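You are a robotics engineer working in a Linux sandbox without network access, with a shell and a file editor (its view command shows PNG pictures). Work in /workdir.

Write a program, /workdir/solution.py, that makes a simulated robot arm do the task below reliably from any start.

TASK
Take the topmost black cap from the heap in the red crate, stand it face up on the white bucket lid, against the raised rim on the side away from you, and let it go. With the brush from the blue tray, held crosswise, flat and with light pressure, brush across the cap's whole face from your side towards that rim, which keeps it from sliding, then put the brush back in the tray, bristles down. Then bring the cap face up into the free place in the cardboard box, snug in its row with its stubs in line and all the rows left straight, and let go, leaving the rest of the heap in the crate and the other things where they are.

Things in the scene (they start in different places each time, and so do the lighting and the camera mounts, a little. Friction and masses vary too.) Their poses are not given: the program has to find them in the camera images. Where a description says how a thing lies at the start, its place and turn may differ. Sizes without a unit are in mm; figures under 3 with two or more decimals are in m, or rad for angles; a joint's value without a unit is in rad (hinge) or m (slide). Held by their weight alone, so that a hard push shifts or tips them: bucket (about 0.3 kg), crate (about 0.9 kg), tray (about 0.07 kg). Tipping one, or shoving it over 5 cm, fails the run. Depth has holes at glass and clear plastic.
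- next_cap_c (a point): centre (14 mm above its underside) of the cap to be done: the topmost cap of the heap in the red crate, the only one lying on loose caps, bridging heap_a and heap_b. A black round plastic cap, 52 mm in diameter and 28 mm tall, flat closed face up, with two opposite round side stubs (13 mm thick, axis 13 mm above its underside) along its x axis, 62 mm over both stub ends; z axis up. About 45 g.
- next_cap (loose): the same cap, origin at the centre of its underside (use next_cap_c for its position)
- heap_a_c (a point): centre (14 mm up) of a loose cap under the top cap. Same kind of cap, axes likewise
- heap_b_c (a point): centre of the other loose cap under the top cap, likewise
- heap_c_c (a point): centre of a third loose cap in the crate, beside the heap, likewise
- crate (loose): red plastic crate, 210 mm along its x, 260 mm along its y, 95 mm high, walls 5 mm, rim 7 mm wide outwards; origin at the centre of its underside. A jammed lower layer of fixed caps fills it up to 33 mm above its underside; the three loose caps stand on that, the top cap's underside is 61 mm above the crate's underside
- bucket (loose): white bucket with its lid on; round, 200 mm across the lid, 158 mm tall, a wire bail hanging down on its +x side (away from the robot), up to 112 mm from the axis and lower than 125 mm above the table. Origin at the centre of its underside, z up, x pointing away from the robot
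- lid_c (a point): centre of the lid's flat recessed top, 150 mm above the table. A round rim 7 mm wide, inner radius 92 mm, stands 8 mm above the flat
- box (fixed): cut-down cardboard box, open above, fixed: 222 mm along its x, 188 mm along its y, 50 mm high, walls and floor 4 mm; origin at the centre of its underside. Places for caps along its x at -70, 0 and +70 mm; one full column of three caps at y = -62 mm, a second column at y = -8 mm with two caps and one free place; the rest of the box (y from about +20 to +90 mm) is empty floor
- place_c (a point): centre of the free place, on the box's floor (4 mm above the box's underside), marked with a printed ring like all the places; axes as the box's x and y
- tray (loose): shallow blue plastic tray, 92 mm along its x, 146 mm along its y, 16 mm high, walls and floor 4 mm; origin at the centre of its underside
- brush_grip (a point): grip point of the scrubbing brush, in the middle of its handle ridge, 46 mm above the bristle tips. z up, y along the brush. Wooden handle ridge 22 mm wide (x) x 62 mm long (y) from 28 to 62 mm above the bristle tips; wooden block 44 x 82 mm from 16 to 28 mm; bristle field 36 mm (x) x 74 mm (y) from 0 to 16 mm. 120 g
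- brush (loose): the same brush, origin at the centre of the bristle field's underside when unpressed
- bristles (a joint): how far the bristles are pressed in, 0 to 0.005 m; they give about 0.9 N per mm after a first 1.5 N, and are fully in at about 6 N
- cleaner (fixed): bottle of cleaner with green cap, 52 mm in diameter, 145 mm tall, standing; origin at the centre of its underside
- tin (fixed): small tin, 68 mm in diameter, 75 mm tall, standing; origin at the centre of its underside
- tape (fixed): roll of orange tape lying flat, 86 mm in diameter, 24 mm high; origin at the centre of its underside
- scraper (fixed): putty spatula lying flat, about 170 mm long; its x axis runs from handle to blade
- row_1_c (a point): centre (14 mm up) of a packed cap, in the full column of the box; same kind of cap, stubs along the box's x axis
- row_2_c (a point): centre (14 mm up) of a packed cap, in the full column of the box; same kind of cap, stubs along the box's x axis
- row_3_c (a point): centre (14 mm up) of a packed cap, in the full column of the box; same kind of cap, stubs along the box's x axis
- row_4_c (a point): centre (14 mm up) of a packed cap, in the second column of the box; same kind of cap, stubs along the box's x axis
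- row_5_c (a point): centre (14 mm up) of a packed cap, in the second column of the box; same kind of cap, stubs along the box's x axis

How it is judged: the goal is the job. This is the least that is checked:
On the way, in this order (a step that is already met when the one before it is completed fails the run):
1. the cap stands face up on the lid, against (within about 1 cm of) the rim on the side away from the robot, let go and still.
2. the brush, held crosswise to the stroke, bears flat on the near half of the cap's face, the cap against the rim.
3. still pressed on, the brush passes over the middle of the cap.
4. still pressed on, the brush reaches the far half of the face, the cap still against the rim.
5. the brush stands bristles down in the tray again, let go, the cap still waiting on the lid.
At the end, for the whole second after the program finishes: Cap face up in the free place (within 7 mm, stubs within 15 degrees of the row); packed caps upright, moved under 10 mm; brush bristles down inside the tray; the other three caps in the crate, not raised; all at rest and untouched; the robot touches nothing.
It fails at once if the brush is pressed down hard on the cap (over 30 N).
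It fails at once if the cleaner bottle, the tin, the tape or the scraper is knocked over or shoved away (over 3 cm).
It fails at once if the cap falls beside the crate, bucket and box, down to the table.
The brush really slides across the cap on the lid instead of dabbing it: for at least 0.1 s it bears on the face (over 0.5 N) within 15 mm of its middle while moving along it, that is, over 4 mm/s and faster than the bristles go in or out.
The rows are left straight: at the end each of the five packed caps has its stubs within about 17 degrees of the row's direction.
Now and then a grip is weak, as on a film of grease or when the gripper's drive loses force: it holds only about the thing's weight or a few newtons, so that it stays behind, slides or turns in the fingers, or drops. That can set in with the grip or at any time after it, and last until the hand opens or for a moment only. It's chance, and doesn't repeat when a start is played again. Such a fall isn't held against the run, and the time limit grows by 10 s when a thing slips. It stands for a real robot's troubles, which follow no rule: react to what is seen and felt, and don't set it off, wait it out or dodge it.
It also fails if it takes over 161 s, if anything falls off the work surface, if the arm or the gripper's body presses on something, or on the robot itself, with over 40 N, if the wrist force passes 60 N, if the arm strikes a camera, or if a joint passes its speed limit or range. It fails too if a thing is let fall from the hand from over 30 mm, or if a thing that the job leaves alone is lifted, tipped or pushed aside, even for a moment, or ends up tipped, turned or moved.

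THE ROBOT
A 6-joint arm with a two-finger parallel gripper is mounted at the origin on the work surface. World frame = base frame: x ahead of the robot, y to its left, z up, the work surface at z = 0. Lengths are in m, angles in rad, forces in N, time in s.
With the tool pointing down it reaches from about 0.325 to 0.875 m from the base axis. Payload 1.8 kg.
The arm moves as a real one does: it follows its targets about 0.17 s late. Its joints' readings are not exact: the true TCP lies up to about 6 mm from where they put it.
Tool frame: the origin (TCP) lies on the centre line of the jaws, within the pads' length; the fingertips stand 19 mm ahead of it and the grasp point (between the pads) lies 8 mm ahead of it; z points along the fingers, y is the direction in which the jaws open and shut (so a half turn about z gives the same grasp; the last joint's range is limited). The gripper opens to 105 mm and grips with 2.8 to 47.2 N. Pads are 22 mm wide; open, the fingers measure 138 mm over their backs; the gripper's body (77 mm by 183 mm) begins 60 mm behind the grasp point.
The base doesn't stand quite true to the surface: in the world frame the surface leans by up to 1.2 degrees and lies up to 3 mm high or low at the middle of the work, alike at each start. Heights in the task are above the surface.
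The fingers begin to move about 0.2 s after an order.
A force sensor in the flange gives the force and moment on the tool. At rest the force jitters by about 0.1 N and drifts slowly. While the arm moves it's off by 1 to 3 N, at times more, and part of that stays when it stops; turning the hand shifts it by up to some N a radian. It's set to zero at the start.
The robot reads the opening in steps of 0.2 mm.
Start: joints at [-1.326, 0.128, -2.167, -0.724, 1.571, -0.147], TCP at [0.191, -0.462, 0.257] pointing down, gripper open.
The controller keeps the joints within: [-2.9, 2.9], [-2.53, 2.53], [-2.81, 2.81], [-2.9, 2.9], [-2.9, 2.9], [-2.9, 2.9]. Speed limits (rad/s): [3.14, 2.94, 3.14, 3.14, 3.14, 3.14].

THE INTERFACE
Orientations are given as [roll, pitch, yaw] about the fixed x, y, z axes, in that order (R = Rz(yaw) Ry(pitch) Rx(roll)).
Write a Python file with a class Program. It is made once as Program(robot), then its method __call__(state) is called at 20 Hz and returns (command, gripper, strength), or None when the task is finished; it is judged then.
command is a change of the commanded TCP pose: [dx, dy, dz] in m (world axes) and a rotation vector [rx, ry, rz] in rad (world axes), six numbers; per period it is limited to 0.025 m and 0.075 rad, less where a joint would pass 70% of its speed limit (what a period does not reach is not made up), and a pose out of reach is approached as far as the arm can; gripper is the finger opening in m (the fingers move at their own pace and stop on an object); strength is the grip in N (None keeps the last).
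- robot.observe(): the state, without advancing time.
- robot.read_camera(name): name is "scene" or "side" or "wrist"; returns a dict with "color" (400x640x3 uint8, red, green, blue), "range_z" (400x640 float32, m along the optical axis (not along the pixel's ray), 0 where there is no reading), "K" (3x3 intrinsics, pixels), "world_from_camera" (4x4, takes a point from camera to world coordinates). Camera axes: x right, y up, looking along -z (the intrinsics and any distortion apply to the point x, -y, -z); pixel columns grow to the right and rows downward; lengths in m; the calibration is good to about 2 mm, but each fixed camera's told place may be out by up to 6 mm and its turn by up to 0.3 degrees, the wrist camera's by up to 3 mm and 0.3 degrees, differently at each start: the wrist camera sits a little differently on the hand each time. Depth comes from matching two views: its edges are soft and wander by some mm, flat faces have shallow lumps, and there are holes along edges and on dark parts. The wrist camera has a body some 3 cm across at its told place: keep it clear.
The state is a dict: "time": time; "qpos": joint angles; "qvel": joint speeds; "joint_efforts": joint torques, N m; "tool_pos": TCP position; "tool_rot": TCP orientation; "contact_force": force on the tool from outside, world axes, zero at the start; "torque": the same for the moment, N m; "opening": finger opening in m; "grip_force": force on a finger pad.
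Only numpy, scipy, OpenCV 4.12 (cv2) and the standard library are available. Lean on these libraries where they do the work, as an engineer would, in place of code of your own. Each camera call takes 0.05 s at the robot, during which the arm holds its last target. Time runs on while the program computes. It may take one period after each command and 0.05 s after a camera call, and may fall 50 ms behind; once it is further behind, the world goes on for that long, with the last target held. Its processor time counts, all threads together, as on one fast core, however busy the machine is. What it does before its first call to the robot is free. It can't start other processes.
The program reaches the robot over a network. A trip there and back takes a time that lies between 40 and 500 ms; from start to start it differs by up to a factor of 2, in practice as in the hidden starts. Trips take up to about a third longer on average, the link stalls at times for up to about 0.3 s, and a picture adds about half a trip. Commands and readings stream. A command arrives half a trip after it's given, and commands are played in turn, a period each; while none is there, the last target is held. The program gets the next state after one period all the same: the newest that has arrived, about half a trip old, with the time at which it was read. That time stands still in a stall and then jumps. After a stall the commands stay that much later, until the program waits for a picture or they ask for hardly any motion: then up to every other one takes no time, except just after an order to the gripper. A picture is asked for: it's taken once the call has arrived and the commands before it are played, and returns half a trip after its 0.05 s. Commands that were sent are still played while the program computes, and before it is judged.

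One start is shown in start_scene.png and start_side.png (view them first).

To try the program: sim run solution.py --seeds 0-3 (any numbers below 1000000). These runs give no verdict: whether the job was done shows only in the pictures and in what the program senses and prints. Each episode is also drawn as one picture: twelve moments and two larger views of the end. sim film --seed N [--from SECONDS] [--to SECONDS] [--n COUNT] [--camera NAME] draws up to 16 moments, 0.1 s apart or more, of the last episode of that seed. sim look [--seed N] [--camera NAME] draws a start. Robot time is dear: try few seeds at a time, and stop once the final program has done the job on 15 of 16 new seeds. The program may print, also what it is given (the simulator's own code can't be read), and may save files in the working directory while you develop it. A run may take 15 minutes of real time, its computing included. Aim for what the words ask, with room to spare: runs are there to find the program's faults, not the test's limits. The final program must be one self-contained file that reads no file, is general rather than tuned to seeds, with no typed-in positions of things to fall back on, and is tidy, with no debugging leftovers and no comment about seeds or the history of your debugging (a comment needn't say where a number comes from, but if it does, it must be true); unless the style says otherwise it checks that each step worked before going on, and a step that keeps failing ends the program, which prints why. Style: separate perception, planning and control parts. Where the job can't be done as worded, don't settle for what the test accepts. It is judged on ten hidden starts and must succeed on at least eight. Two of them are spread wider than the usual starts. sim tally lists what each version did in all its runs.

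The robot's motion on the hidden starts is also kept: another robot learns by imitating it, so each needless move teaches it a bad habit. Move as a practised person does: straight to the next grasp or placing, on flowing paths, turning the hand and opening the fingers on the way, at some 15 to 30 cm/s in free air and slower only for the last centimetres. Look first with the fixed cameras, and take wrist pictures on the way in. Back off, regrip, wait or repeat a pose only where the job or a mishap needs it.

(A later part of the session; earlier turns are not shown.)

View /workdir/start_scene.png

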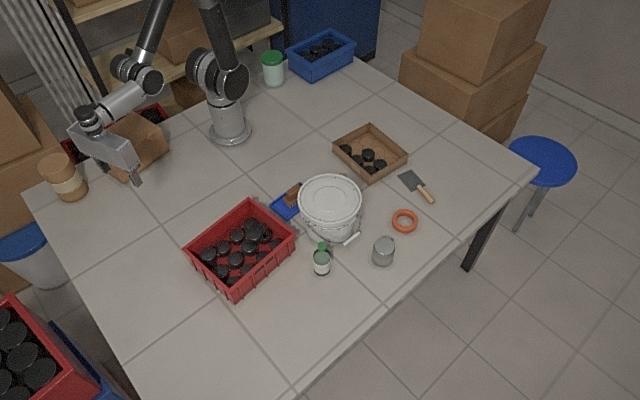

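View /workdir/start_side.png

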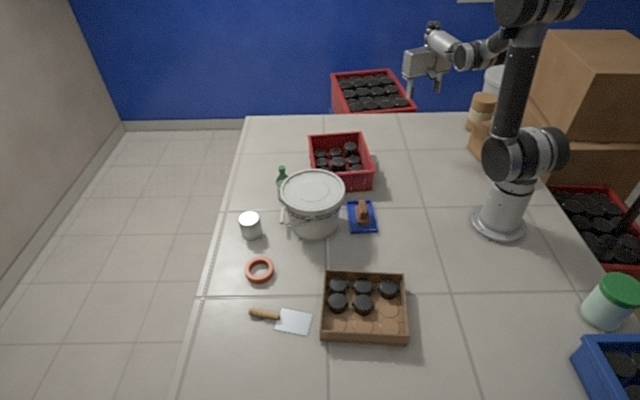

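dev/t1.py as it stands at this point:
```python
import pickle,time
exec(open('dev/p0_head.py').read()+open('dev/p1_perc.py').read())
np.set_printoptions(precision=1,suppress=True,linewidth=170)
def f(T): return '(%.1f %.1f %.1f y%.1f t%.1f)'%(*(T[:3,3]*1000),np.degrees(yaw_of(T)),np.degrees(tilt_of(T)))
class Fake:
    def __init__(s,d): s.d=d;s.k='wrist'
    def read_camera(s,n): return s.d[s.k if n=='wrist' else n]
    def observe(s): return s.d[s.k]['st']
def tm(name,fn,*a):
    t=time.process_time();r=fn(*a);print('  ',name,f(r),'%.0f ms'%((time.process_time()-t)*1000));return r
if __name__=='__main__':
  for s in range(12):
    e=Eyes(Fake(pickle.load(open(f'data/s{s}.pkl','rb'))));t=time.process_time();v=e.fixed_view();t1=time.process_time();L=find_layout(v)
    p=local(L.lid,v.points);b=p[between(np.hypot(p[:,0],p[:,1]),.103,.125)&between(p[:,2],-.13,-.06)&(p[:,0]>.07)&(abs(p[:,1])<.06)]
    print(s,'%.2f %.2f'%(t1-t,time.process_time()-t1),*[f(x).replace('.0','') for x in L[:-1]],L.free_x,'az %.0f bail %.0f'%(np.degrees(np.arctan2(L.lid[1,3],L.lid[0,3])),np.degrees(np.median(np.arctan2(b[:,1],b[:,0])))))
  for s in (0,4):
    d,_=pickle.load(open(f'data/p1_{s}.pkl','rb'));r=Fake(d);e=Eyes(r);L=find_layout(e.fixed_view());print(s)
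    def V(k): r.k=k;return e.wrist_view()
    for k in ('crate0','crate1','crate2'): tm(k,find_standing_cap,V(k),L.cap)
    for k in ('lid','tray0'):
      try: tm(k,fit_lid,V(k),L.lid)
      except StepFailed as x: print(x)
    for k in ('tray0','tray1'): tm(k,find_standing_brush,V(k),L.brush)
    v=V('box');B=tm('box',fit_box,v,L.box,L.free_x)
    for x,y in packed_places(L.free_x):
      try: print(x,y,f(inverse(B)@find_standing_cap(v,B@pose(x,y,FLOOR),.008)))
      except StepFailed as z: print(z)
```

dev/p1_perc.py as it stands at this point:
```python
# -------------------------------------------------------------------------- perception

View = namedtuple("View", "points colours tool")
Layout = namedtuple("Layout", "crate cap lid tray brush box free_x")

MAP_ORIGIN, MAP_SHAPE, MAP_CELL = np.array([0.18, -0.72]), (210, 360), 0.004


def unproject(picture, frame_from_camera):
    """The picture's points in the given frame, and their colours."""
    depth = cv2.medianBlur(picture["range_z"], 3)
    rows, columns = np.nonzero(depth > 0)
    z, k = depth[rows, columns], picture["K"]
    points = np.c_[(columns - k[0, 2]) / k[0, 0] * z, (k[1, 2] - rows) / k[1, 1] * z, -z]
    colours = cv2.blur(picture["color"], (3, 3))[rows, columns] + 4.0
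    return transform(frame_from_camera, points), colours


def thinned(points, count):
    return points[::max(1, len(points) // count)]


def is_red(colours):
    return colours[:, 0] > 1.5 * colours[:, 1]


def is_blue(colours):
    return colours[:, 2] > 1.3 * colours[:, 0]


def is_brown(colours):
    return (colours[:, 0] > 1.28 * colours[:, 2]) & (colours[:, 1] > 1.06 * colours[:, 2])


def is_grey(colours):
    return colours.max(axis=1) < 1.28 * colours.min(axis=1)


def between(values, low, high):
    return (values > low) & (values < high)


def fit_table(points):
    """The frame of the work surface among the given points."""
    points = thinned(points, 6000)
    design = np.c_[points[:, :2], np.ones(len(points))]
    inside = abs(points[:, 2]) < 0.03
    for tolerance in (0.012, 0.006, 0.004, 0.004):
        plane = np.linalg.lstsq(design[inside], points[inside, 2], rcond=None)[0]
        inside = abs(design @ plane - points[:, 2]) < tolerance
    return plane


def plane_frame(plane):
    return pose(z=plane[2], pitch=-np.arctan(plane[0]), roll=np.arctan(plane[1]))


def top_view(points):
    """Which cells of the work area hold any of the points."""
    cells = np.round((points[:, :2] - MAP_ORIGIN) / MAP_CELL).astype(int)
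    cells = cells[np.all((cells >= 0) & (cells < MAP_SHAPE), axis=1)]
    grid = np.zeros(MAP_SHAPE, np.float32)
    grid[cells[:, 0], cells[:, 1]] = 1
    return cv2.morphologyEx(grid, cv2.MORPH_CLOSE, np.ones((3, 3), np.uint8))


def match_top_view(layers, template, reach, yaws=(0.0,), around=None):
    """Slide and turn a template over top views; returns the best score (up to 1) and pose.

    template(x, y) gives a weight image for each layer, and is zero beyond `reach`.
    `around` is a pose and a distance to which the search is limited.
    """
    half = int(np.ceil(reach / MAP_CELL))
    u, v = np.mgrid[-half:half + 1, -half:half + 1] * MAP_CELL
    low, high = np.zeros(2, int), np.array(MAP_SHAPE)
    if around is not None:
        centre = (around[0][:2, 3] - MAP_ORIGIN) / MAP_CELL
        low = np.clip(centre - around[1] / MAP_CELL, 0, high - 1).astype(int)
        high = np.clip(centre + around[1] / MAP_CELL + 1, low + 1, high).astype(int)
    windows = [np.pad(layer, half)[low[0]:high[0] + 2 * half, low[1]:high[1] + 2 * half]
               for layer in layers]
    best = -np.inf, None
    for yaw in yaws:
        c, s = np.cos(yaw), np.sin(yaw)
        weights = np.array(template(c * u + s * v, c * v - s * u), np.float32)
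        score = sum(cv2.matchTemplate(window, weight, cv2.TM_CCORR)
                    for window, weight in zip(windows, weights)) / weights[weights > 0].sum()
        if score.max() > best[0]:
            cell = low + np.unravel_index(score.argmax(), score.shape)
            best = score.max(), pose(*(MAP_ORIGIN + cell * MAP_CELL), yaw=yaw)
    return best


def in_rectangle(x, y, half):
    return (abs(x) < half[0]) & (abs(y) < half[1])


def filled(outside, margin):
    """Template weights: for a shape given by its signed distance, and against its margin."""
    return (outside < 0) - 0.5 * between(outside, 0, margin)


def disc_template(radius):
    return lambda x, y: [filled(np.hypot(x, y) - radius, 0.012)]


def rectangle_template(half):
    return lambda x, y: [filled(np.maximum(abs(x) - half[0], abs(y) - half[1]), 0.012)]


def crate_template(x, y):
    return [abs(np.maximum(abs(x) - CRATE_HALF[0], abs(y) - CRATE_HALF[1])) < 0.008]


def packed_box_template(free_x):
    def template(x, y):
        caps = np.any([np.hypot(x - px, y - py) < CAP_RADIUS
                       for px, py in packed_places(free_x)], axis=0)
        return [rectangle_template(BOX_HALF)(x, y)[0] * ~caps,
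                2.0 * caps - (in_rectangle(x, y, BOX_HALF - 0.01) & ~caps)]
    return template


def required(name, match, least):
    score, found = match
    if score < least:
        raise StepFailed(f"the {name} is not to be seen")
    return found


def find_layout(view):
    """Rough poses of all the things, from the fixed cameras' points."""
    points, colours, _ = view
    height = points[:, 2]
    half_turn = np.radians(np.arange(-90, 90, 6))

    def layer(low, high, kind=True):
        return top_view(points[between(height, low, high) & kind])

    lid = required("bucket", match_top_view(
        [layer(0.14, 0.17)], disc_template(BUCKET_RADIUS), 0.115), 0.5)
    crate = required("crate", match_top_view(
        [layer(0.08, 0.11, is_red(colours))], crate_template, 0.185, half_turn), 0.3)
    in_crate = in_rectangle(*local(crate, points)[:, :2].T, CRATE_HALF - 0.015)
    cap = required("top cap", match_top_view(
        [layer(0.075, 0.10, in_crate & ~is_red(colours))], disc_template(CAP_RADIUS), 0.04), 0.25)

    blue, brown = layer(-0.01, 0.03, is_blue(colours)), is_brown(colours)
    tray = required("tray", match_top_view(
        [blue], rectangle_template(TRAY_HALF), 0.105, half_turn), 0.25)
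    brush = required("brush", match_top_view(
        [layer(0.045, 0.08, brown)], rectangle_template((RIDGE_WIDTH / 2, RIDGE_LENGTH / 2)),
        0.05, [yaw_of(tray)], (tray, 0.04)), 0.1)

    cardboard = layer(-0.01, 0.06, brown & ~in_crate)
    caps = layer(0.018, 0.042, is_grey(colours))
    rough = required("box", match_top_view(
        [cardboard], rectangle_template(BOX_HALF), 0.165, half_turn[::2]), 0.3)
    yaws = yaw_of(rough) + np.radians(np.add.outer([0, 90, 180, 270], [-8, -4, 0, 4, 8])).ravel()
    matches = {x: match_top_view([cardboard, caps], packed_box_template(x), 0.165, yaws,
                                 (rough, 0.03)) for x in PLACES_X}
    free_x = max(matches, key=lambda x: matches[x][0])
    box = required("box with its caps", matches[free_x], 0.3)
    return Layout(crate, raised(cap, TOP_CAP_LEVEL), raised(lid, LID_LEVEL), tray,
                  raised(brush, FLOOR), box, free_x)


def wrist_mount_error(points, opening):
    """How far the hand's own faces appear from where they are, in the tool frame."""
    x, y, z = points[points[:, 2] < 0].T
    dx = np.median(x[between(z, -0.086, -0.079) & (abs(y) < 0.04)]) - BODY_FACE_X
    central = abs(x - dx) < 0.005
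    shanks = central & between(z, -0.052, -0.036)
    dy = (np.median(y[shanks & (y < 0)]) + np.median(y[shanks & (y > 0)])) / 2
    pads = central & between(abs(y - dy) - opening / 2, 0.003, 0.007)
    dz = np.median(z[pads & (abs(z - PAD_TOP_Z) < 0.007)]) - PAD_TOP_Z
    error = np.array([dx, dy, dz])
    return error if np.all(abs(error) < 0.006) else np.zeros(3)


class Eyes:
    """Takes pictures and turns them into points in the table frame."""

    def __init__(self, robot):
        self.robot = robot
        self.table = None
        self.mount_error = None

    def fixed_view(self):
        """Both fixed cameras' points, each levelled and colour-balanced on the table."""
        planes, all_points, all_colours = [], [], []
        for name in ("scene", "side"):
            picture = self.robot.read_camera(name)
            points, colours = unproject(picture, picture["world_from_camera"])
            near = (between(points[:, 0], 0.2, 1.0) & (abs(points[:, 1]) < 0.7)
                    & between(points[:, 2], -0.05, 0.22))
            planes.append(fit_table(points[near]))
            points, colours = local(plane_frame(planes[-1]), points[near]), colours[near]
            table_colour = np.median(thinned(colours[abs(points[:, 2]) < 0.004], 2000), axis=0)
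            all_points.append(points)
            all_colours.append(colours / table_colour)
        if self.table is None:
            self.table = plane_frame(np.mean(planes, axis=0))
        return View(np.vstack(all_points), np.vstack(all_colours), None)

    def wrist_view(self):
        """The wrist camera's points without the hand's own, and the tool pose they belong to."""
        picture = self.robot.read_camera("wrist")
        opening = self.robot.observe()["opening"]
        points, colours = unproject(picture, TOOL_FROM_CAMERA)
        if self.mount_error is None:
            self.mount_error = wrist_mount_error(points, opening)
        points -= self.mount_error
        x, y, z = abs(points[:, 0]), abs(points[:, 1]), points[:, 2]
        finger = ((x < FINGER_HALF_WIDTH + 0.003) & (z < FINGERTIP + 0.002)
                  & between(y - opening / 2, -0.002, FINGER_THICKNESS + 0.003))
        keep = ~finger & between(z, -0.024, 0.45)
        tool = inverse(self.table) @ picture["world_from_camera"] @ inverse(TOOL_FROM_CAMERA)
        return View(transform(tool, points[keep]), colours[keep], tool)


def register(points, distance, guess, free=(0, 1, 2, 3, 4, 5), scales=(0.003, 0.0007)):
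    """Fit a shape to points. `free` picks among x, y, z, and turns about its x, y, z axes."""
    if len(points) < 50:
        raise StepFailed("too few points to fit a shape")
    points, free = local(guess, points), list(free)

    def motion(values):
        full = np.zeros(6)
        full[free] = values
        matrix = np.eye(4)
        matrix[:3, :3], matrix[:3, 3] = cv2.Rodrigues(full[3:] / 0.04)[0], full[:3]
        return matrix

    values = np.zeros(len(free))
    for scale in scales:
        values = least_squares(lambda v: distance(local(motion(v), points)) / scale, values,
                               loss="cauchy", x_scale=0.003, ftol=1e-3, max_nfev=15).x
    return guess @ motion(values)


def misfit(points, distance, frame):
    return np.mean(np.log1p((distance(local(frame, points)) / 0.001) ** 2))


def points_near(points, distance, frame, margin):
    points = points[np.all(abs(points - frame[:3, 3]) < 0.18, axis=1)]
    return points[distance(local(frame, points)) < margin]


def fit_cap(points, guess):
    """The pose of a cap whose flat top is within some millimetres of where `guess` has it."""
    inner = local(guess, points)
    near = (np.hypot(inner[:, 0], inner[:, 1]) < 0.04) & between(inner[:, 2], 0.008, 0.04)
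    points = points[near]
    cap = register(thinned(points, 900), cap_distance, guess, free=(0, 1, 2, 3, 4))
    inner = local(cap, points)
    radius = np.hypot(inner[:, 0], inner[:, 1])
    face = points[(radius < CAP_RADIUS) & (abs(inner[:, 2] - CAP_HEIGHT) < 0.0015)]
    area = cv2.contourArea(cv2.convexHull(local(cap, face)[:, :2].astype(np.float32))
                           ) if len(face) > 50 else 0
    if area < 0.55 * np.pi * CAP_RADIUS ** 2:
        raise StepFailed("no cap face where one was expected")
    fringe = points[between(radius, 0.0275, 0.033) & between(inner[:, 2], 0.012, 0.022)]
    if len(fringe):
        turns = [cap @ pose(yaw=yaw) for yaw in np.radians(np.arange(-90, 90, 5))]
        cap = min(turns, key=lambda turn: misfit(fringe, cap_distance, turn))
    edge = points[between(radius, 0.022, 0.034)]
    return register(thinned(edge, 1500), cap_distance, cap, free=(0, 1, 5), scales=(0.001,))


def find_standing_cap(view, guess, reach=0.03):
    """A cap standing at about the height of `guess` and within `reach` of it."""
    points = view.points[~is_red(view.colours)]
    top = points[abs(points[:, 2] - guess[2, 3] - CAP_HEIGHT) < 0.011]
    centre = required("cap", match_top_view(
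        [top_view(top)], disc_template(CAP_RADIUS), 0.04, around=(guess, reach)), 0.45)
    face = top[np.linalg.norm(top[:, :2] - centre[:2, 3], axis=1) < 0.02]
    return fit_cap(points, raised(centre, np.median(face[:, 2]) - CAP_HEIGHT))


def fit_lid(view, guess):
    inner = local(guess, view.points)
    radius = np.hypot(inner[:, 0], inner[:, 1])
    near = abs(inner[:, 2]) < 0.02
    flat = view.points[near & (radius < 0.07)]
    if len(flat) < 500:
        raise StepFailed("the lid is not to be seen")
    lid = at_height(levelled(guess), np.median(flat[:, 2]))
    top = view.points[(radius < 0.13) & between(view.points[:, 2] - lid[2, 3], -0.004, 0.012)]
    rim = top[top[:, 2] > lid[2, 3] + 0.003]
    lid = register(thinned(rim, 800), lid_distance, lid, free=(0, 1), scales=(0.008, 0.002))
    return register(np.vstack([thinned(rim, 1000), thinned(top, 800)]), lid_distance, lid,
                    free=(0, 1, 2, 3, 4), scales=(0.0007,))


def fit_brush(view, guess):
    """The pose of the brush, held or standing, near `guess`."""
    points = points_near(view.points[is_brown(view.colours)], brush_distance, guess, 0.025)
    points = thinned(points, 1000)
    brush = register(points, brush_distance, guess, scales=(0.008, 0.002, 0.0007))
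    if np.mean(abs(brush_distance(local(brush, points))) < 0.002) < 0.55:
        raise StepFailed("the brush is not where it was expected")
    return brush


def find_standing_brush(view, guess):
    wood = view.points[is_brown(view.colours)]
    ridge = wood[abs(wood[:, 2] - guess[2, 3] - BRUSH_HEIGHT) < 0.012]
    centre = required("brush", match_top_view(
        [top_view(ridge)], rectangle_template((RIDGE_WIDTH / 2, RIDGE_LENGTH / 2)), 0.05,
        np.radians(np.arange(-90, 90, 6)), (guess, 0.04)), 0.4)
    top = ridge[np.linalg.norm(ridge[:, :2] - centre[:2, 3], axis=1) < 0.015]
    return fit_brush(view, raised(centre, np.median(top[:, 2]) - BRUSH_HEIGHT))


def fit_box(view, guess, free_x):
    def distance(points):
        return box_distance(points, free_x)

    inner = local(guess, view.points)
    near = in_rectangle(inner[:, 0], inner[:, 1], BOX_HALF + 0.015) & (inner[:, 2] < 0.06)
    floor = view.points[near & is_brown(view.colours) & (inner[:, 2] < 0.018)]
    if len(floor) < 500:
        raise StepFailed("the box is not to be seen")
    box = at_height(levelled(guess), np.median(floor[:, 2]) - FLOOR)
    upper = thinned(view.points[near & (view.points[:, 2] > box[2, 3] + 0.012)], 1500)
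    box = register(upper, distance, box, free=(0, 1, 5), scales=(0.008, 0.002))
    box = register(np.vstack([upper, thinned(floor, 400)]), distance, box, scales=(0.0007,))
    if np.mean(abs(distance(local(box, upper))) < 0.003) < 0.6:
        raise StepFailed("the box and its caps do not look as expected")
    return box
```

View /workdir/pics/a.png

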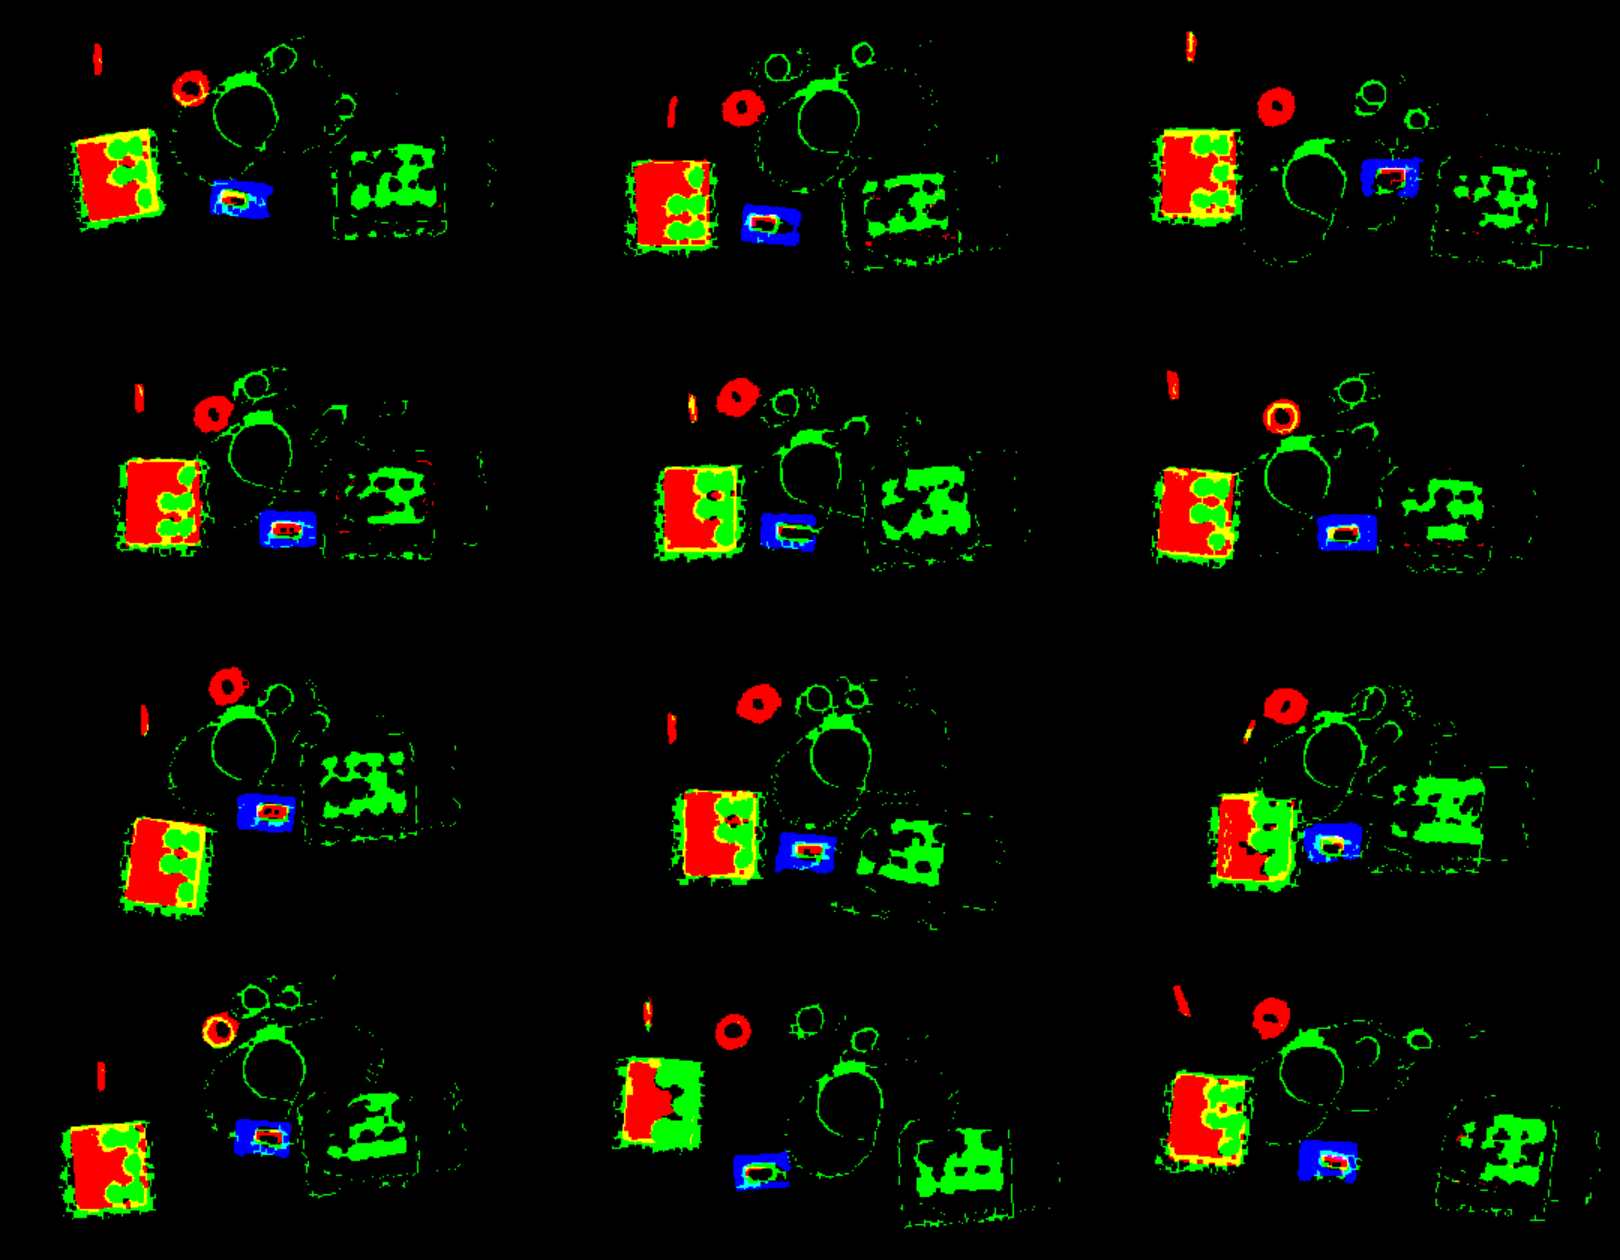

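```bash
cd /workdir; python3 - <<'E'
s=open('dev/p1_perc.py').read()
a=s.index('def packed_box_template');b=s.index('def required')
s=s[:a]+'''def wall_template(half):
    return lambda x, y: [1.0 * (abs(np.maximum(abs(x) - half[0], abs(y) - half[1])) < 0.007)]


def packed_box_template(free_x):
    def template(x, y):
        caps = np.any([np.hypot(x - px, y - py) < CAP_RADIUS
                       for px, py in packed_places(free_x)], axis=0)
        floor = in_rectangle(x, y, BOX_HALF - 0.012) & ~caps
        return [wall_template(BOX_HALF - 0.002)(x, y)[0] + caps - floor, 0.5 * floor - caps]
    return template


def densest(layer, size):
    """The middle of the fullest square of the given size in a top view."""
    fill = cv2.blur(layer, (int(size / MAP_CELL),) * 2)
    return pose(*(MAP_ORIGIN + np.argwhere(fill >= 0.9 * fill.max()).mean(axis=0) * MAP_CELL))


'''+s[b:]
a=s.index('def crate_template');b=s.index('def wall_template');s=s[:a]+s[b:]
a=s.index('    lid = required("bucket"');b=s.index('    return Layout(')
s=s[:a]+'''    lid = required("bucket", match_top_view(
        [layer(0.14, 0.17)], disc_template(BUCKET_RADIUS), 0.115), 0.5)

    red, brown = is_red(colours), is_brown(colours)
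    rim = layer(0.08, 0.11, red)
    crate = required("crate", match_top_view(
        [rim], wall_template(CRATE_HALF), 0.18, half_turn, (densest(rim, 0.3), 0.05)), 0.3)
    in_crate = in_rectangle(*local(crate, points)[:, :2].T, CRATE_HALF - 0.015)
    cap = required("top cap", match_top_view(
        [layer(0.075, 0.10, in_crate & ~red)], disc_template(CAP_RADIUS), 0.04), 0.25)

    blue = layer(-0.01, 0.03, is_blue(colours))
    tray = required("tray", match_top_view(
        [blue], rectangle_template(TRAY_HALF), 0.105, half_turn, (densest(blue, 0.14), 0.05)), 0.15)
    brush = required("brush", match_top_view(
        [layer(0.048, 0.08)], rectangle_template((RIDGE_WIDTH / 2, RIDGE_LENGTH / 2)),
        0.05, [yaw_of(tray)], (tray, 0.03)), 0.1)

    upper, lower = layer(0.02, 0.06), layer(-0.01, 0.012)
    rough = densest(layer(-0.01, 0.06, brown & ~red), 0.18)
    rough = required("box", match_top_view(
        [upper - 0.3 * lower], wall_template(BOX_HALF), 0.155, half_turn, (rough, 0.08)), 0.2)
    yaws = yaw_of(rough) + np.radians(np.add.outer([0, 180], [-6, -3, 0, 3, 6])).ravel()
    matches = {x: match_top_view([upper, lower], packed_box_template(x), 0.155, yaws,
                                 (rough, 0.02)) for x in PLACES_X}
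    free_x = max(matches, key=lambda x: matches[x][0])
    box = required("box with its caps", matches[free_x], 0.3)
'''+s[b:]
a=s.index('    best = -np.inf, None');b=s.index('        if score.max() > best')
s=s[:a]+'''    weights = np.array(template(u, v), np.float32)
    weights /= weights[weights > 0].sum()
    best = -np.inf, None
    for yaw in yaws:
        turn = cv2.getRotationMatrix2D((half, half), np.degrees(yaw), 1)
        score = sum(cv2.matchTemplate(window, cv2.warpAffine(weight, turn, u.shape), cv2.TM_CCORR)
                    for window, weight in zip(windows, weights))
'''+s[b:]
s=s.replace("points_near(view.points[is_brown(view.colours)], brush_distance, guess, 0.025)\n    points = thinned(points, 1000)","points_near(view.points[~is_blue(view.colours)], brush_distance, guess, 0.02)\n    points = thinned(points[local(guess, points)[:, 2] > 0.018], 800)")
s=s.replace("""    wood = view.points[is_brown(view.colours)]
    ridge = wood[abs(wood[:, 2] - guess[2, 3] - BRUSH_HEIGHT) < 0.012]""","""    ridge = view.points[abs(view.points[:, 2] - guess[2, 3] - BRUSH_HEIGHT) < 0.012]""")
s=s.replace("floor = view.points[near & is_brown(view.colours) & (inner[:, 2] < 0.018)]","floor = view.points[in_rectangle(inner[:, 0], inner[:, 1], BOX_HALF - 0.02)\n                        & (inner[:, 2] < 0.015)]")
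s=s.replace("""    return colours[:, 2] > 1.3 * colours[:, 0]""","""    return colours[:, 2] > 1.25 * colours[:, 0]""")
s=s.replace("(colours[:, 0] > 1.28 * colours[:, 2]) & (colours[:, 1] > 1.06 * colours[:, 2])","(colours[:, 0] > 1.2 * colours[:, 2]) & (colours[:, 1] > 1.04 * colours[:, 2])")
a=s.index('def is_grey');b=s.index('def between');s=s[:a]+s[b:]
open('dev/p1_perc.py','w').write(s)
E
sed -i 's/^if __name__==/_req=required\ndef required(n,m,l):\n    if VERB: print(n,"%.2f"%m[0],end="; ")\n    return _req(n,m,l)\nVERB=__name__=="__main__"\nif __name__==/' dev/t1.py
OMP_NUM_THREADS=1 OPENBLAS_NUM_THREADS=1 python3 dev/t1.py
cat > dev/p2_plan.py <<'E'
# ---------------------------------------------------------------------------- planning

Waypoint = namedtuple("Waypoint", "tool speed blend", defaults=(0.0,))

FAST, NEAR, SLOW = 0.27, 0.10, 0.03
ACCELERATION = 0.7
TURN_LEVER = 0.2                       # m of path that a radian of turning counts for
WRIST_RANGE = 2.7                      # usable turn of the hand from the arm's own direction
CAP_OPENING = 0.072
CAP_GRASP = pose(z=0.013 + FINGERTIP) @ DOWN      # the fingertips clear the lid's rim
RIDGE_GRASP_HEIGHT = 0.046
OVER_BUCKET = BUCKET_HEIGHT + 0.025


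def wrist_turn(tool):
    return wrap(yaw_of(tool) - np.arctan2(tool[1, 3], tool[0, 3]))


def to_coordinates(tool):
    """Position and scaled angles, with the yaw wound so that it never crosses the wrist's stop."""
    roll, pitch, _ = Rotation.from_matrix((tool @ DOWN)[:3, :3]).as_euler("xyz")
    yaw = np.arctan2(tool[1, 3], tool[0, 3]) + wrist_turn(tool)
    return np.r_[tool[:3, 3], TURN_LEVER * np.array([yaw, pitch, roll])]


def from_coordinates(coordinates):
    return pose(*coordinates[:3], *(coordinates[3:] / TURN_LEVER)) @ DOWN


def rounded_path(start, waypoints):
    """Closely spaced points through the waypoints, corners rounded, and each one's top speed."""
    corners = [to_coordinates(w.tool) for w in waypoints]
    points, speeds = [to_coordinates(start)[None]], [[0.0]]

    def curve(via, end, speed):
        begin = points[-1][-1]
        length = np.linalg.norm(via - begin) + np.linalg.norm(end - via)
        if length > 1e-5:
            t = np.linspace(0, 1, int(length / 0.001) + 4)[1:, None]
            points.append((1 - t) ** 2 * begin + 2 * t * (1 - t) * via + t ** 2 * end)
            speeds.append(np.full(len(t), speed))

    def towards(corner, other, most, share):
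        length = np.linalg.norm(other - corner)
        return corner + (other - corner) * min(most / max(length, 1e-9), share)

    for i, (corner, waypoint) in enumerate(zip(corners, waypoints)):
        entry = towards(corner, points[-1][-1], waypoint.blend, 0.98)
        curve((points[-1][-1] + entry) / 2, entry, waypoint.speed)
        if waypoint.blend:
            following = waypoints[i + 1]
            share = 0.5 if following.blend else 0.98
            curve(corner, towards(corner, corners[i + 1], waypoint.blend, share),
                  max(waypoint.speed, following.speed))
    return np.vstack(points), np.concatenate(speeds)


def trajectory(start, waypoints):
    """One tool pose per period along the rounded path, from rest to rest."""
    points, speeds = rounded_path(start, waypoints)
    if len(points) < 3:
        return []
    steps = np.diff(points, axis=0)
    lengths = np.maximum(np.linalg.norm(steps, axis=1), 1e-9)
    along = np.r_[0, np.cumsum(lengths)]
    bend = np.linalg.norm(np.diff(steps / lengths[:, None], axis=0), axis=1) / lengths[1:]
    squared = np.minimum(speeds ** 2, np.r_[0, ACCELERATION / np.maximum(bend, 1e-6), 0])
    gain = 2 * ACCELERATION * along
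    squared = np.minimum.accumulate(squared - gain) + gain
    squared = np.minimum.accumulate((squared + gain)[::-1])[::-1] - gain
    speeds = np.sqrt(np.maximum(squared, 1e-8))
    times = np.r_[0, np.cumsum(2 * lengths / (speeds[1:] + speeds[:-1]))]
    ticks = np.linspace(0, times[-1], int(times[-1] / PERIOD) + 2)[1:]
    return [from_coordinates(c)
            for c in np.transpose([np.interp(ticks, times, column) for column in points.T])]


def carry(start, goal, height):
    """Straight up to `height`, across, and down to the goal."""
    path = []
    if start[2, 3] < height - 0.003:
        path += [Waypoint(raised(start, min(0.012, (height - start[2, 3]) / 2)), NEAR),
                 Waypoint(at_height(start, height), FAST, 0.08)]
    if goal[2, 3] < height - 0.003:
        path.append(Waypoint(at_height(goal, height), FAST, 0.08))
    return path + [Waypoint(goal, FAST)]


def descend(start, goal, straight, last_speed=SLOW):
    """Line up `straight` above the goal and go down to it, slowly for the last centimetre."""
    spare = max(start[2, 3] - goal[2, 3] - straight, 0.002)
    return [Waypoint(raised(goal, straight + 0.5 * spare), FAST, 0.5 * spare),
            Waypoint(raised(goal, 0.008), 0.18), Waypoint(goal, last_speed)]


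def hand_clearance(obstacles, tool, opening):
    """The least distance from obstacle points to fingers, body, motor and camera."""
    if len(obstacles) == 0:
        return np.inf
    x, y, z = local(tool, obstacles).T
    half = FINGER_THICKNESS / 2
    fingers = block_distance(abs(x) - FINGER_HALF_WIDTH, abs(abs(y) - opening / 2 - half) - half,
                             z - FINGERTIP)
    body = block_distance(abs(x) - 0.022, abs(y) - 0.092, z + 0.052)
    motor = block_distance(abs(x + 0.02) - 0.037, abs(y) - 0.03, z + 0.065)
    camera = block_distance(np.hypot(x - TOOL_FROM_CAMERA[0, 3], y) - 0.025, z + 0.118)
    return np.minimum.reduce([fingers, body, motor, camera]).min()


def bucket_wall(lid):
    angle, z = np.meshgrid(np.radians(np.arange(0, 360, 3)), np.arange(0.008, -0.2, -0.01))
    return transform(lid, np.c_[BUCKET_RADIUS * np.cos(angle.ravel()),
                                BUCKET_RADIUS * np.sin(angle.ravel()), z.ravel()])


def best_grasp(options, obstacles, start, wanted, least):
    """Among (tool, opening, cost), the cheapest with room for the hand and little turning."""
    best = np.inf, None
    for tool, opening, cost in options:
        cost += 0.2 * abs(wrist_turn(tool) - wrist_turn(start))
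        if cost < best[0] and abs(wrist_turn(tool)) < WRIST_RANGE:
            room = hand_clearance(obstacles, tool, opening)
            cost += 200 * max(wanted - room, 0)
            if room > least and cost < best[0]:
                best = cost, (tool, opening)
    if best[1] is None:
        raise StepFailed("there is no room for the hand")
    return best[1]


def cap_grasp(cap, obstacles, start, most_skew):
    """Across the round body, between the stubs."""
    options = [(cap @ pose(yaw=flip + skew) @ CAP_GRASP, CAP_OPENING, abs(skew))
               for skew in np.linspace(-most_skew, most_skew, 7) for flip in (0, np.pi)]
    return best_grasp(options, obstacles, start, 0.005, 0.0)


def brush_grasp(brush, obstacles, start):
    """Across the ridge; by its ends, or leaning, where the hand's body has no room for that."""
    options = []
    for quarter in range(4):
        width, cost = (RIDGE_WIDTH, 0.0) if quarter % 2 else (RIDGE_LENGTH, 0.7)
        for lean in (0.0, 0.2, -0.2, 0.4, -0.4):
            tool = (brush @ pose(z=RIDGE_GRASP_HEIGHT, yaw=quarter * np.pi / 2, pitch=lean)
                    @ pose(z=0.008) @ DOWN)
            options.append((tool, width + 0.024, cost + 2 * abs(lean)))
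    return best_grasp(options, obstacles, start, 0.012, 0.002)


def placing(target, grasp, preferred_yaw):
    """The tool pose that puts the held thing on the target, either way round."""
    options = [target @ pose(yaw=flip) @ inverse(grasp) for flip in (0, np.pi)]
    return min(options, key=lambda tool: abs(wrap(yaw_of(tool) - preferred_yaw))
               + 10 * (abs(wrist_turn(tool)) > WRIST_RANGE))


def rim_spot(lid):
    """The cap against the far rim, with its stubs along the rim so that its body bears on it."""
    return lid @ pose(x=RIM_RADIUS - CAP_RADIUS - 0.0005, yaw=np.pi / 2)


E
cat > dev/p3_ctrl.py <<'E'
# ----------------------------------------------------------------------------- control

class Dropped(StepFailed):
    """The fingers have lost what they held."""


class Arm:
    """Turns paths into commands. Its generators yield one command per period."""

    def __init__(self, state, table):
        self.table = table
        self.history = deque(maxlen=400)
        self.update(state)
        self.target = self.tool
        self.opening, self.strength = state["opening"], 15.0
        self.held_width = None

    def update(self, state):
        roll, pitch, yaw = state["tool_rot"]
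        self.state = state
        self.tool = inverse(self.table) @ pose(*state["tool_pos"], yaw, pitch, roll)
        self.force = np.asarray(state["contact_force"]) @ self.table[:3, :3]
        if not self.history or state["time"] > self.history[-1][0]:
            self.history.append((state["time"], self.tool, self.force))

    def step(self, target):
        old, new = self.table @ self.target, self.table @ target
        turn = Rotation.from_matrix(new[:3, :3] @ old[:3, :3].T).as_rotvec()
        self.target = target
        yield np.r_[new[:3, 3] - old[:3, 3], turn], self.opening, self.strength
        if self.held_width and self.state["opening"] < self.held_width - 0.008:
            self.held_width = None
            raise Dropped("the hand lost its grip")

    def follow(self, waypoints):
        for target in trajectory(self.target, waypoints):
            yield from self.step(target)

    def pause(self, seconds):
        for _ in range(round(seconds / PERIOD)):
            yield from self.step(self.target)

    def wait_for(self, condition, seconds):
        for _ in range(round(seconds / PERIOD)):
            if condition():
                return True
            yield from self.step(self.target)
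        return False

    def arrived(self):
        return (np.linalg.norm(self.tool[:3, 3] - self.target[:3, 3]) < 0.002
                and np.abs(self.state["qvel"]).max() < 0.015)

    def grip(self, width, strength):
        self.opening, self.strength = 0.0, strength
        yield from self.pause(0.3)
        yield from self.wait_for(lambda: self.state["grip_force"] > 0.5 * strength, 1.5)
        if abs(self.state["opening"] - width) > 0.006:
            raise StepFailed("the fingers did not close on the thing")
        self.held_width = self.state["opening"]

    def release(self, opening):
        self.held_width, self.opening = None, opening
        if not (yield from self.wait_for(lambda: self.state["opening"] > opening - 0.005, 2.0)):
            raise StepFailed("the fingers did not open")


E
cat > dev/p4_task.py <<'E'
# -------------------------------------------------------------------------------- task

GRIP = 18.0
PRESS = 0.0012


def note(*a): pass


class Job:
    def __init__(self, eyes, layout, arm):
        self.eyes, self.layout, self.arm = eyes, layout, arm
        self.lid, self.cap, self.brush, self.box = layout.lid, layout.cap, layout.brush, layout.box

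    def look_from(self, tool, height):
        yield from self.arm.follow(carry(self.arm.target, tool, height))
        return self.eyes.wrist_view()

    def pick_cap(self, view, skew):
        arm = self.arm
        self.cap = find_standing_cap(view, self.cap)
        inner = local(self.cap, view.points)
        around = view.points[between(np.hypot(inner[:, 0], inner[:, 1]), 0.035, 0.12) & (inner[:, 2] > 0.011)]
        tool, arm.opening = cap_grasp(self.cap, thinned(around, 3000), arm.target, skew)
        note('cap', self.cap, 'tool', tool)
        yield from arm.follow(descend(arm.target, tool, 0.03, 0.06))
        yield from arm.grip(0.051, GRIP)
        return inverse(tool) @ self.cap

    def run(self):
        arm = self.arm
        arm.opening = CAP_OPENING
        view = yield from self.look_from(pose(*self.cap[:2, 3], 0.165, yaw=yaw_of(arm.target)) @ DOWN, 0.165)
        grasp = yield from self.pick_cap(view, 0.5)
        tool = raised(placing(rim_spot(self.lid), grasp, -np.pi / 2), 0.04)
        view = yield from self.look_from(tool, tool[2, 3])
        self.lid = fit_lid(view, self.lid)
        note('grasp', DOWN @ grasp)
        grasp = inverse(view.tool) @ fit_cap(view.points, view.tool @ grasp)
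        note('lid', self.lid, 'grasp', DOWN @ grasp)
        self.cap = rim_spot(self.lid)
        tool = placing(raised(self.cap, 0.0003), grasp, yaw_of(arm.target))
        short = pose(x=-0.004) @ tool
        yield from arm.follow(descend(arm.target, raised(short, 0.002), 0.015)[:-1] + [Waypoint(raised(short, 0.001), SLOW, 0.002), Waypoint(tool, 0.015)])
        note('set')
        yield from arm.pause(0.15)
        yield from arm.release(0.066)

        wall = bucket_wall(self.lid)
        tool, opening = brush_grasp(self.brush, wall, arm.target)
        view = yield from self.look_from(at_height(tool, 0.19), 0.225)
        self.brush = find_standing_brush(view, self.brush)
        tool, arm.opening = brush_grasp(self.brush, wall, arm.target)
        note('brush', self.brush, 'tool', tool, hand_clearance(wall, tool, arm.opening))
        yield from arm.follow(descend(arm.target, tool, 0.08, 0.06))
        yield from arm.grip(arm.opening - 0.024, GRIP)
        grasp = inverse(tool) @ self.brush
        face = self.lid @ pose(*local(self.lid, self.cap[:3, 3])[:2], CAP_HEIGHT)
        tool = placing(face @ pose(x=-0.075, z=0.018), grasp, yaw_of(arm.target))
        view = yield from self.look_from(tool, tool[2, 3])
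        note('grasp', DOWN @ grasp)
        grasp = inverse(view.tool) @ fit_brush(view, view.tool @ grasp)
        note('planned cap', self.cap)
        self.cap = find_standing_cap(view, self.cap)
        note('cap', self.cap, 'grasp', DOWN @ grasp)
        face = pose(*self.cap[:3, 3]) @ pose(z=CAP_HEIGHT)

        def stroke(x, z):
            return placing(face @ pose(x=x, z=z), grasp, yaw_of(arm.target))
        yield from arm.follow([Waypoint(stroke(-0.018, 0.014), FAST, 0.01), Waypoint(stroke(-0.018, 0.004), NEAR), Waypoint(stroke(-0.018, -PRESS), 0.01)])
        note('pressed')
        yield from arm.pause(1.2)
        note('stroke')
        yield from arm.follow([Waypoint(stroke(0.02, -PRESS), SLOW)])
        yield from arm.pause(0.6)
        note('lift')
        tool = placing(self.brush, grasp, yaw_of(arm.target))
        view = yield from self.look_from(raised(tool, 0.06), arm.target[2, 3] + 0.025)
        grasp = inverse(view.tool) @ fit_brush(view, view.tool @ grasp)
        note('grasp', DOWN @ grasp)
        yield from arm.follow(descend(arm.target, placing(self.brush, grasp, yaw_of(arm.target)), 0.03))
        note('set')
        yield from arm.pause(0.15)
        yield from arm.release(arm.held_width + 0.02)

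        tool = raised(placing(self.cap, inverse(CAP_GRASP), -np.pi / 2), 0.05)
        view = yield from self.look_from(tool, tool[2, 3])
        note('lid', fit_lid(view, self.lid))
        arm.opening = CAP_OPENING
        grasp = yield from self.pick_cap(view, 0.1)
        free_x = self.layout.free_x
        spot = pose(free_x, -0.0095 + 0.024, FLOOR)
        tool = placing(self.box @ spot, grasp, 0.0)
        view = yield from self.look_from(raised(tool, 0.09), arm.target[2, 3] + 0.035)
        self.box = fit_box(view, self.box, free_x)
        note('grasp', DOWN @ grasp)
        grasp = inverse(view.tool) @ fit_cap(view.points, view.tool @ grasp)
        note('box', self.box, 'grasp', DOWN @ grasp)
        tool = placing(self.box @ spot @ pose(z=0.0003), grasp, yaw_of(arm.target))
        yield from arm.follow(descend(arm.target, tool, 0.055))
        note('set')
        yield from arm.pause(0.15)
        yield from arm.release(0.057)

        def pusher(y, z):
            return self.box @ pose(free_x, y + CAP_RADIUS + FINGER_THICKNESS, FLOOR + z + FINGERTIP) @ DOWN
        yield from arm.follow([Waypoint(raised(arm.target, 0.026), NEAR)])
        arm.opening = 0.0
        y = spot[1, 3]
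        yield from arm.follow([Waypoint(pusher(y + 0.005, 0.04), FAST, 0.006), Waypoint(pusher(y + 0.005, 0.008), NEAR, 0.003), Waypoint(pusher(-0.0095, 0.008), SLOW)])
        note('pushed')
        yield from arm.pause(0.1)
        yield from arm.follow([Waypoint(pusher(0.0, 0.012), NEAR, 0.008), Waypoint(pusher(0.005, 0.09), FAST)])
        view = self.eyes.wrist_view()
        box = fit_box(view, self.box, free_x)
        note('box', box, 'cap', inverse(box) @ find_standing_cap(view, box @ pose(free_x, -0.008, FLOOR), 0.02))


class Program:
    def __init__(self, robot):
        self.robot = robot
        self.arm = None
        self.steps = self.run()

    def run(self):
        try:
            eyes = Eyes(self.robot)
            layout = find_layout(eyes.fixed_view())
            self.arm = Arm(self.robot.observe(), eyes.table)
            yield from Job(eyes, layout, self.arm).run()
        except StepFailed as failure:
            print(f"Stopped: {failure}.")

    def __call__(self, state):
        if self.arm:
            self.arm.update(state)
        return next(self.steps, None)
E
cat > dev/p9_log.py <<'E'

import pickle, time as _time, traceback, os
_LOG={'pics':[],'ticks':[],'notes':[]};_P=[None]
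def _f(T):
    if isinstance(T,np.ndarray) and T.shape==(4,4):
        M=T if T[2,2]>-.5 else T@DOWN
        return '(%.1f %.1f %.1f y%.1f t%.1f)'%(*(T[:3,3]*1000),np.degrees(yaw_of(T)),np.degrees(tilt_of(M)))
    if isinstance(T,(float,np.floating)): return '%.4f'%T
    return str(T)
def note(*a):
    arm=_P[0].arm; t=arm.state['time'] if arm else 0
    s='%.1f '%t+' '.join(_f(x) for x in a);_LOG['notes'].append((len(_LOG['ticks']),s));print(s)
class _R:
    def __init__(s,r): s.r=r
    def observe(s): return s.r.observe()
    def read_camera(s,n):
        c=s.r.read_camera(n);_LOG['pics'].append(dict(c,name=n,st=s.r.observe()));return c
_Base=Program
class Program(_Base):
    def __init__(s,robot):
        super().__init__(_R(robot));_P[0]=s
    def __call__(s,st):
        try: out=super().__call__(st)
        except Exception: print(traceback.format_exc());out=None
        if out is None:
            _LOG['table']=s.arm.table if s.arm else None
            pickle.dump(_LOG,open('/workdir/data/new_%d.pkl'%(_time.time()*1000),'wb'))
        else: _LOG['ticks'].append((dict(st),s.arm.target,s.arm.tool,s.arm.force,out[1]))
        return out
E
cat > dev/go.sh <<'E'
#!/bin/bash
# usage: go.sh seed...   (EXTRA=file appends a fault injector)
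cd /workdir; cat dev/p0_head.py dev/p1_perc.py dev/p2_plan.py dev/p3_ctrl.py dev/p4_task.py dev/p9_log.py $EXTRA > dev/logged.py
for s in "$@"; do sim run dev/logged.py --seeds $s; for f in data/new_*.pkl; do [ -f $f ] && mv $f data/r$s.pkl; done; done
E
chmod +x dev/go.sh
```

```text
bucket 0.97; crate 0.82; top cap 0.89; tray 0.72; brush 0.77; box 0.71; box with its caps 0.79; 0 0.31 0.92 (556 -336 0 y0 t0) (576 -280 61 y0 t0) (712 64 150 y0 t0) (488 80 0 y-6 t0) (484 88 4 y-6 t0) (548 400 0 y9 t0) -0.07 az 5 bail 5
bucket 0.98; crate 0.85; top cap 0.89; tray 0.66; brush 0.69; box 0.77; box with its caps 0.79; 1 0.21 0.90 (480 -264 0 y6 t0) (480 -212 61 y0 t0) (696 -48 150 y0 t0) (416 104 0 y-6 t0) (420 124 4 y-6 t0) (472 360 0 y0 t0) 0.07 az -4 bail -0
bucket 0.96; crate 0.88; top cap 0.89; tray 0.57; brush 0.69; box 0.74; box with its caps 0.77; 2 0.16 0.90 (492 -388 0 y-6 t0) (480 -332 61 y0 t0) (532 92 150 y0 t0) (548 -112 0 y0 t0) (548 -112 4 y0 t0) (556 400 0 y0 t0) 0.0 az 10 bail -1
bucket 0.97; crate 0.89; top cap 0.86; tray 0.74; brush 0.64; box 0.78; box with its caps 0.77; 3 0.12 0.89 (536 -304 0 y0 t0) (520 -256 61 y0 t0) (648 24 150 y0 t0) (448 -48 0 y0 t0) (440 -48 4 y0 t0) (516 280 0 y0 t0) 0.07 az 2 bail -1
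bucket 0.97; crate 0.56; top cap 0.89; tray 0.65; brush 0.63; box 0.75; box with its caps 0.76; 4 0.13 0.89 (528 -308 0 y6 t0) (508 -252 61 y0 t0) (600 -4 150 y0 t0) (440 56 0 y0 t0) (432 52 4 y0 t0) (500 288 0 y0 t0) -0.07 az -0 bail -0
bucket 0.96; crate 0.88; top cap 0.86; tray 0.72; brush 0.59; box 0.76; box with its caps 0.81; 5 0.14 0.87 (504 -248 0 y0 t0) (484 -196 61 y0 t0) (584 140 150 y0 t0) (436 4 0 y0 t0) (436 12 4 y0 t0) (488 404 0 y-3 t0) -0.07 az 13 bail -2
bucket 0.96; crate 0.80; top cap 0.83; tray 0.67; brush 0.72; box 0.74; box with its caps 0.77; 6 0.09 0.70 (616 -252 0 y6 t0) (600 -208 61 y0 t0) (704 68 150 y0 t0) (532 8 0 y-6 t0) (532 -12 4 y-6 t0) (392 272 0 y-6 t0) -0.07 az 6 bail 3
bucket 0.98; crate 0.79; top cap 0.88; tray 0.71; brush 0.68; box 0.72; box with its caps 0.76; 7 0.10 0.70 (424 -252 0 y-12 t0) (460 -200 61 y0 t0) (680 -84 150 y0 t0) (424 8 0 y-6 t0) (432 0 4 y-6 t0) (472 236 0 y0 t0) -0.07 az -7 bail -2
bucket 0.95; crate 0.84; top cap 0.87; tray 0.70; brush 0.55; box 0.75; box with its caps 0.72; 8 0.15 0.71 (544 -224 0 y0 t0) (536 -176 61 y0 t0) (684 44 150 y0 t0) (452 44 0 y6 t0) (452 52 4 y6 t0) (456 244 0 y-3 t0) -0.07 az 4 bail 1
bucket 0.96; crate 0.82; top cap 0.87; tray 0.70; brush 0.57; box 0.80; box with its caps 0.78; 9 0.11 0.88 (532 -256 0 y6 t0) (568 -208 61 y0 t0) (688 -12 150 y0 t0) (504 16 0 y-6 t0) (500 4 4 y-6 t0) (424 424 0 y6 t0) 0.0 az -1 bail 1
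bucket 0.96; crate 0.77; top cap 0.83; tray 0.62; brush 0.58; box 0.65; box with its caps 0.78; 10 0.15 0.95 (448 -396 0 y6 t0) (488 -348 61 y0 t0) (596 -108 150 y0 t0) (416 124 0 y6 t0) (416 128 4 y6 t0) (596 396 0 y-6 t0) 0.0 az -10 bail -2
bucket 0.95; crate 0.62; top cap 0.86; tray 0.79; brush 0.54; box 0.74; box with its caps 0.73; 11 0.13 1.01 (476 -400 0 y-6 t0) (468 -340 61 y0 t0) (676 100 150 y0 t0) (448 56 0 y0 t0) (444 44 4 y0 t0) (552 376 0 y-3 t0) -0.07 az 8 bail 7
bucket 0.97; crate 0.82; top cap 0.89; tray 0.72; brush 0.77; box 0.71; box with its caps 0.79; 0
cap 0.93;    crate0 (581.1 -276.6 55.1 y17.6 t0.4) 86 ms
cap 0.96;    crate1 (581.3 -276.8 55.0 y17.9 t0.5) 76 ms
cap 0.92;    crate2 (581.2 -276.8 55.0 y18.2 t0.3) 74 ms
   lid (713.8 65.4 143.3 y-0.0 t0.2) 49 ms
   tray0 (712.7 65.8 145.2 y-0.0 t0.6) 50 ms
brush 0.83;    tray0 (489.3 93.0 -2.0 y-10.5 t0.4) 217 ms
brush 0.80;    tray1 (486.5 92.0 -1.9 y-9.5 t0.5) 216 ms
   box (547.9 403.6 -8.1 y10.0 t0.5) 123 ms
cap 0.65; -0.07 -0.062 (-69.4 -62.9 3.9 y3.2 t0.3)
cap 0.64; 0.0 -0.062 (-0.2 -63.9 3.9 y1.9 t0.5)
cap 0.60; 0.07 -0.062 (69.5 -63.7 3.8 y3.7 t0.5)
cap 0.80; 0.0 -0.008 (-0.0 -11.5 3.5 y4.5 t0.5)
cap 0.76; 0.07 -0.008 (71.0 -11.5 3.4 y-6.4 t0.5)
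bucket 0.97; crate 0.56; top cap 0.89; tray 0.65; brush 0.63; box 0.75; box with its caps 0.76; 4
cap 0.94;    crate0 (508.7 -247.9 56.2 y2.1 t0.4) 71 ms
cap 0.95;    crate1 (508.8 -248.4 56.2 y3.7 t0.3) 77 ms
cap 0.93;    crate2 (508.8 -248.6 56.2 y3.5 t0.3) 74 ms
   lid (599.4 -0.4 145.3 y0.0 t0.2) 51 ms
   tray0 (599.4 1.0 145.9 y-0.0 t0.1) 48 ms
brush 0.85;    tray0 (437.5 53.7 -0.1 y-3.8 t0.0) 207 ms
brush 0.78;    tray1 (435.2 51.7 -0.1 y-2.9 t0.6) 202 ms
   box (500.0 291.0 -5.3 y0.4 t0.5) 121 ms
cap 0.71; -0.07 -0.062 (-69.3 -64.0 3.9 y4.4 t1.0)
cap 0.65; 0.0 -0.062 (0.1 -62.3 3.9 y1.5 t0.4)
cap 0.63; 0.07 -0.062 (70.7 -63.8 3.9 y-1.6 t0.7)
cap 0.76; 0.0 -0.008 (-0.6 -10.3 3.5 y2.0 t0.6)
cap 0.78; 0.07 -0.008 (70.6 -10.9 3.4 y-7.2 t0.3)
```

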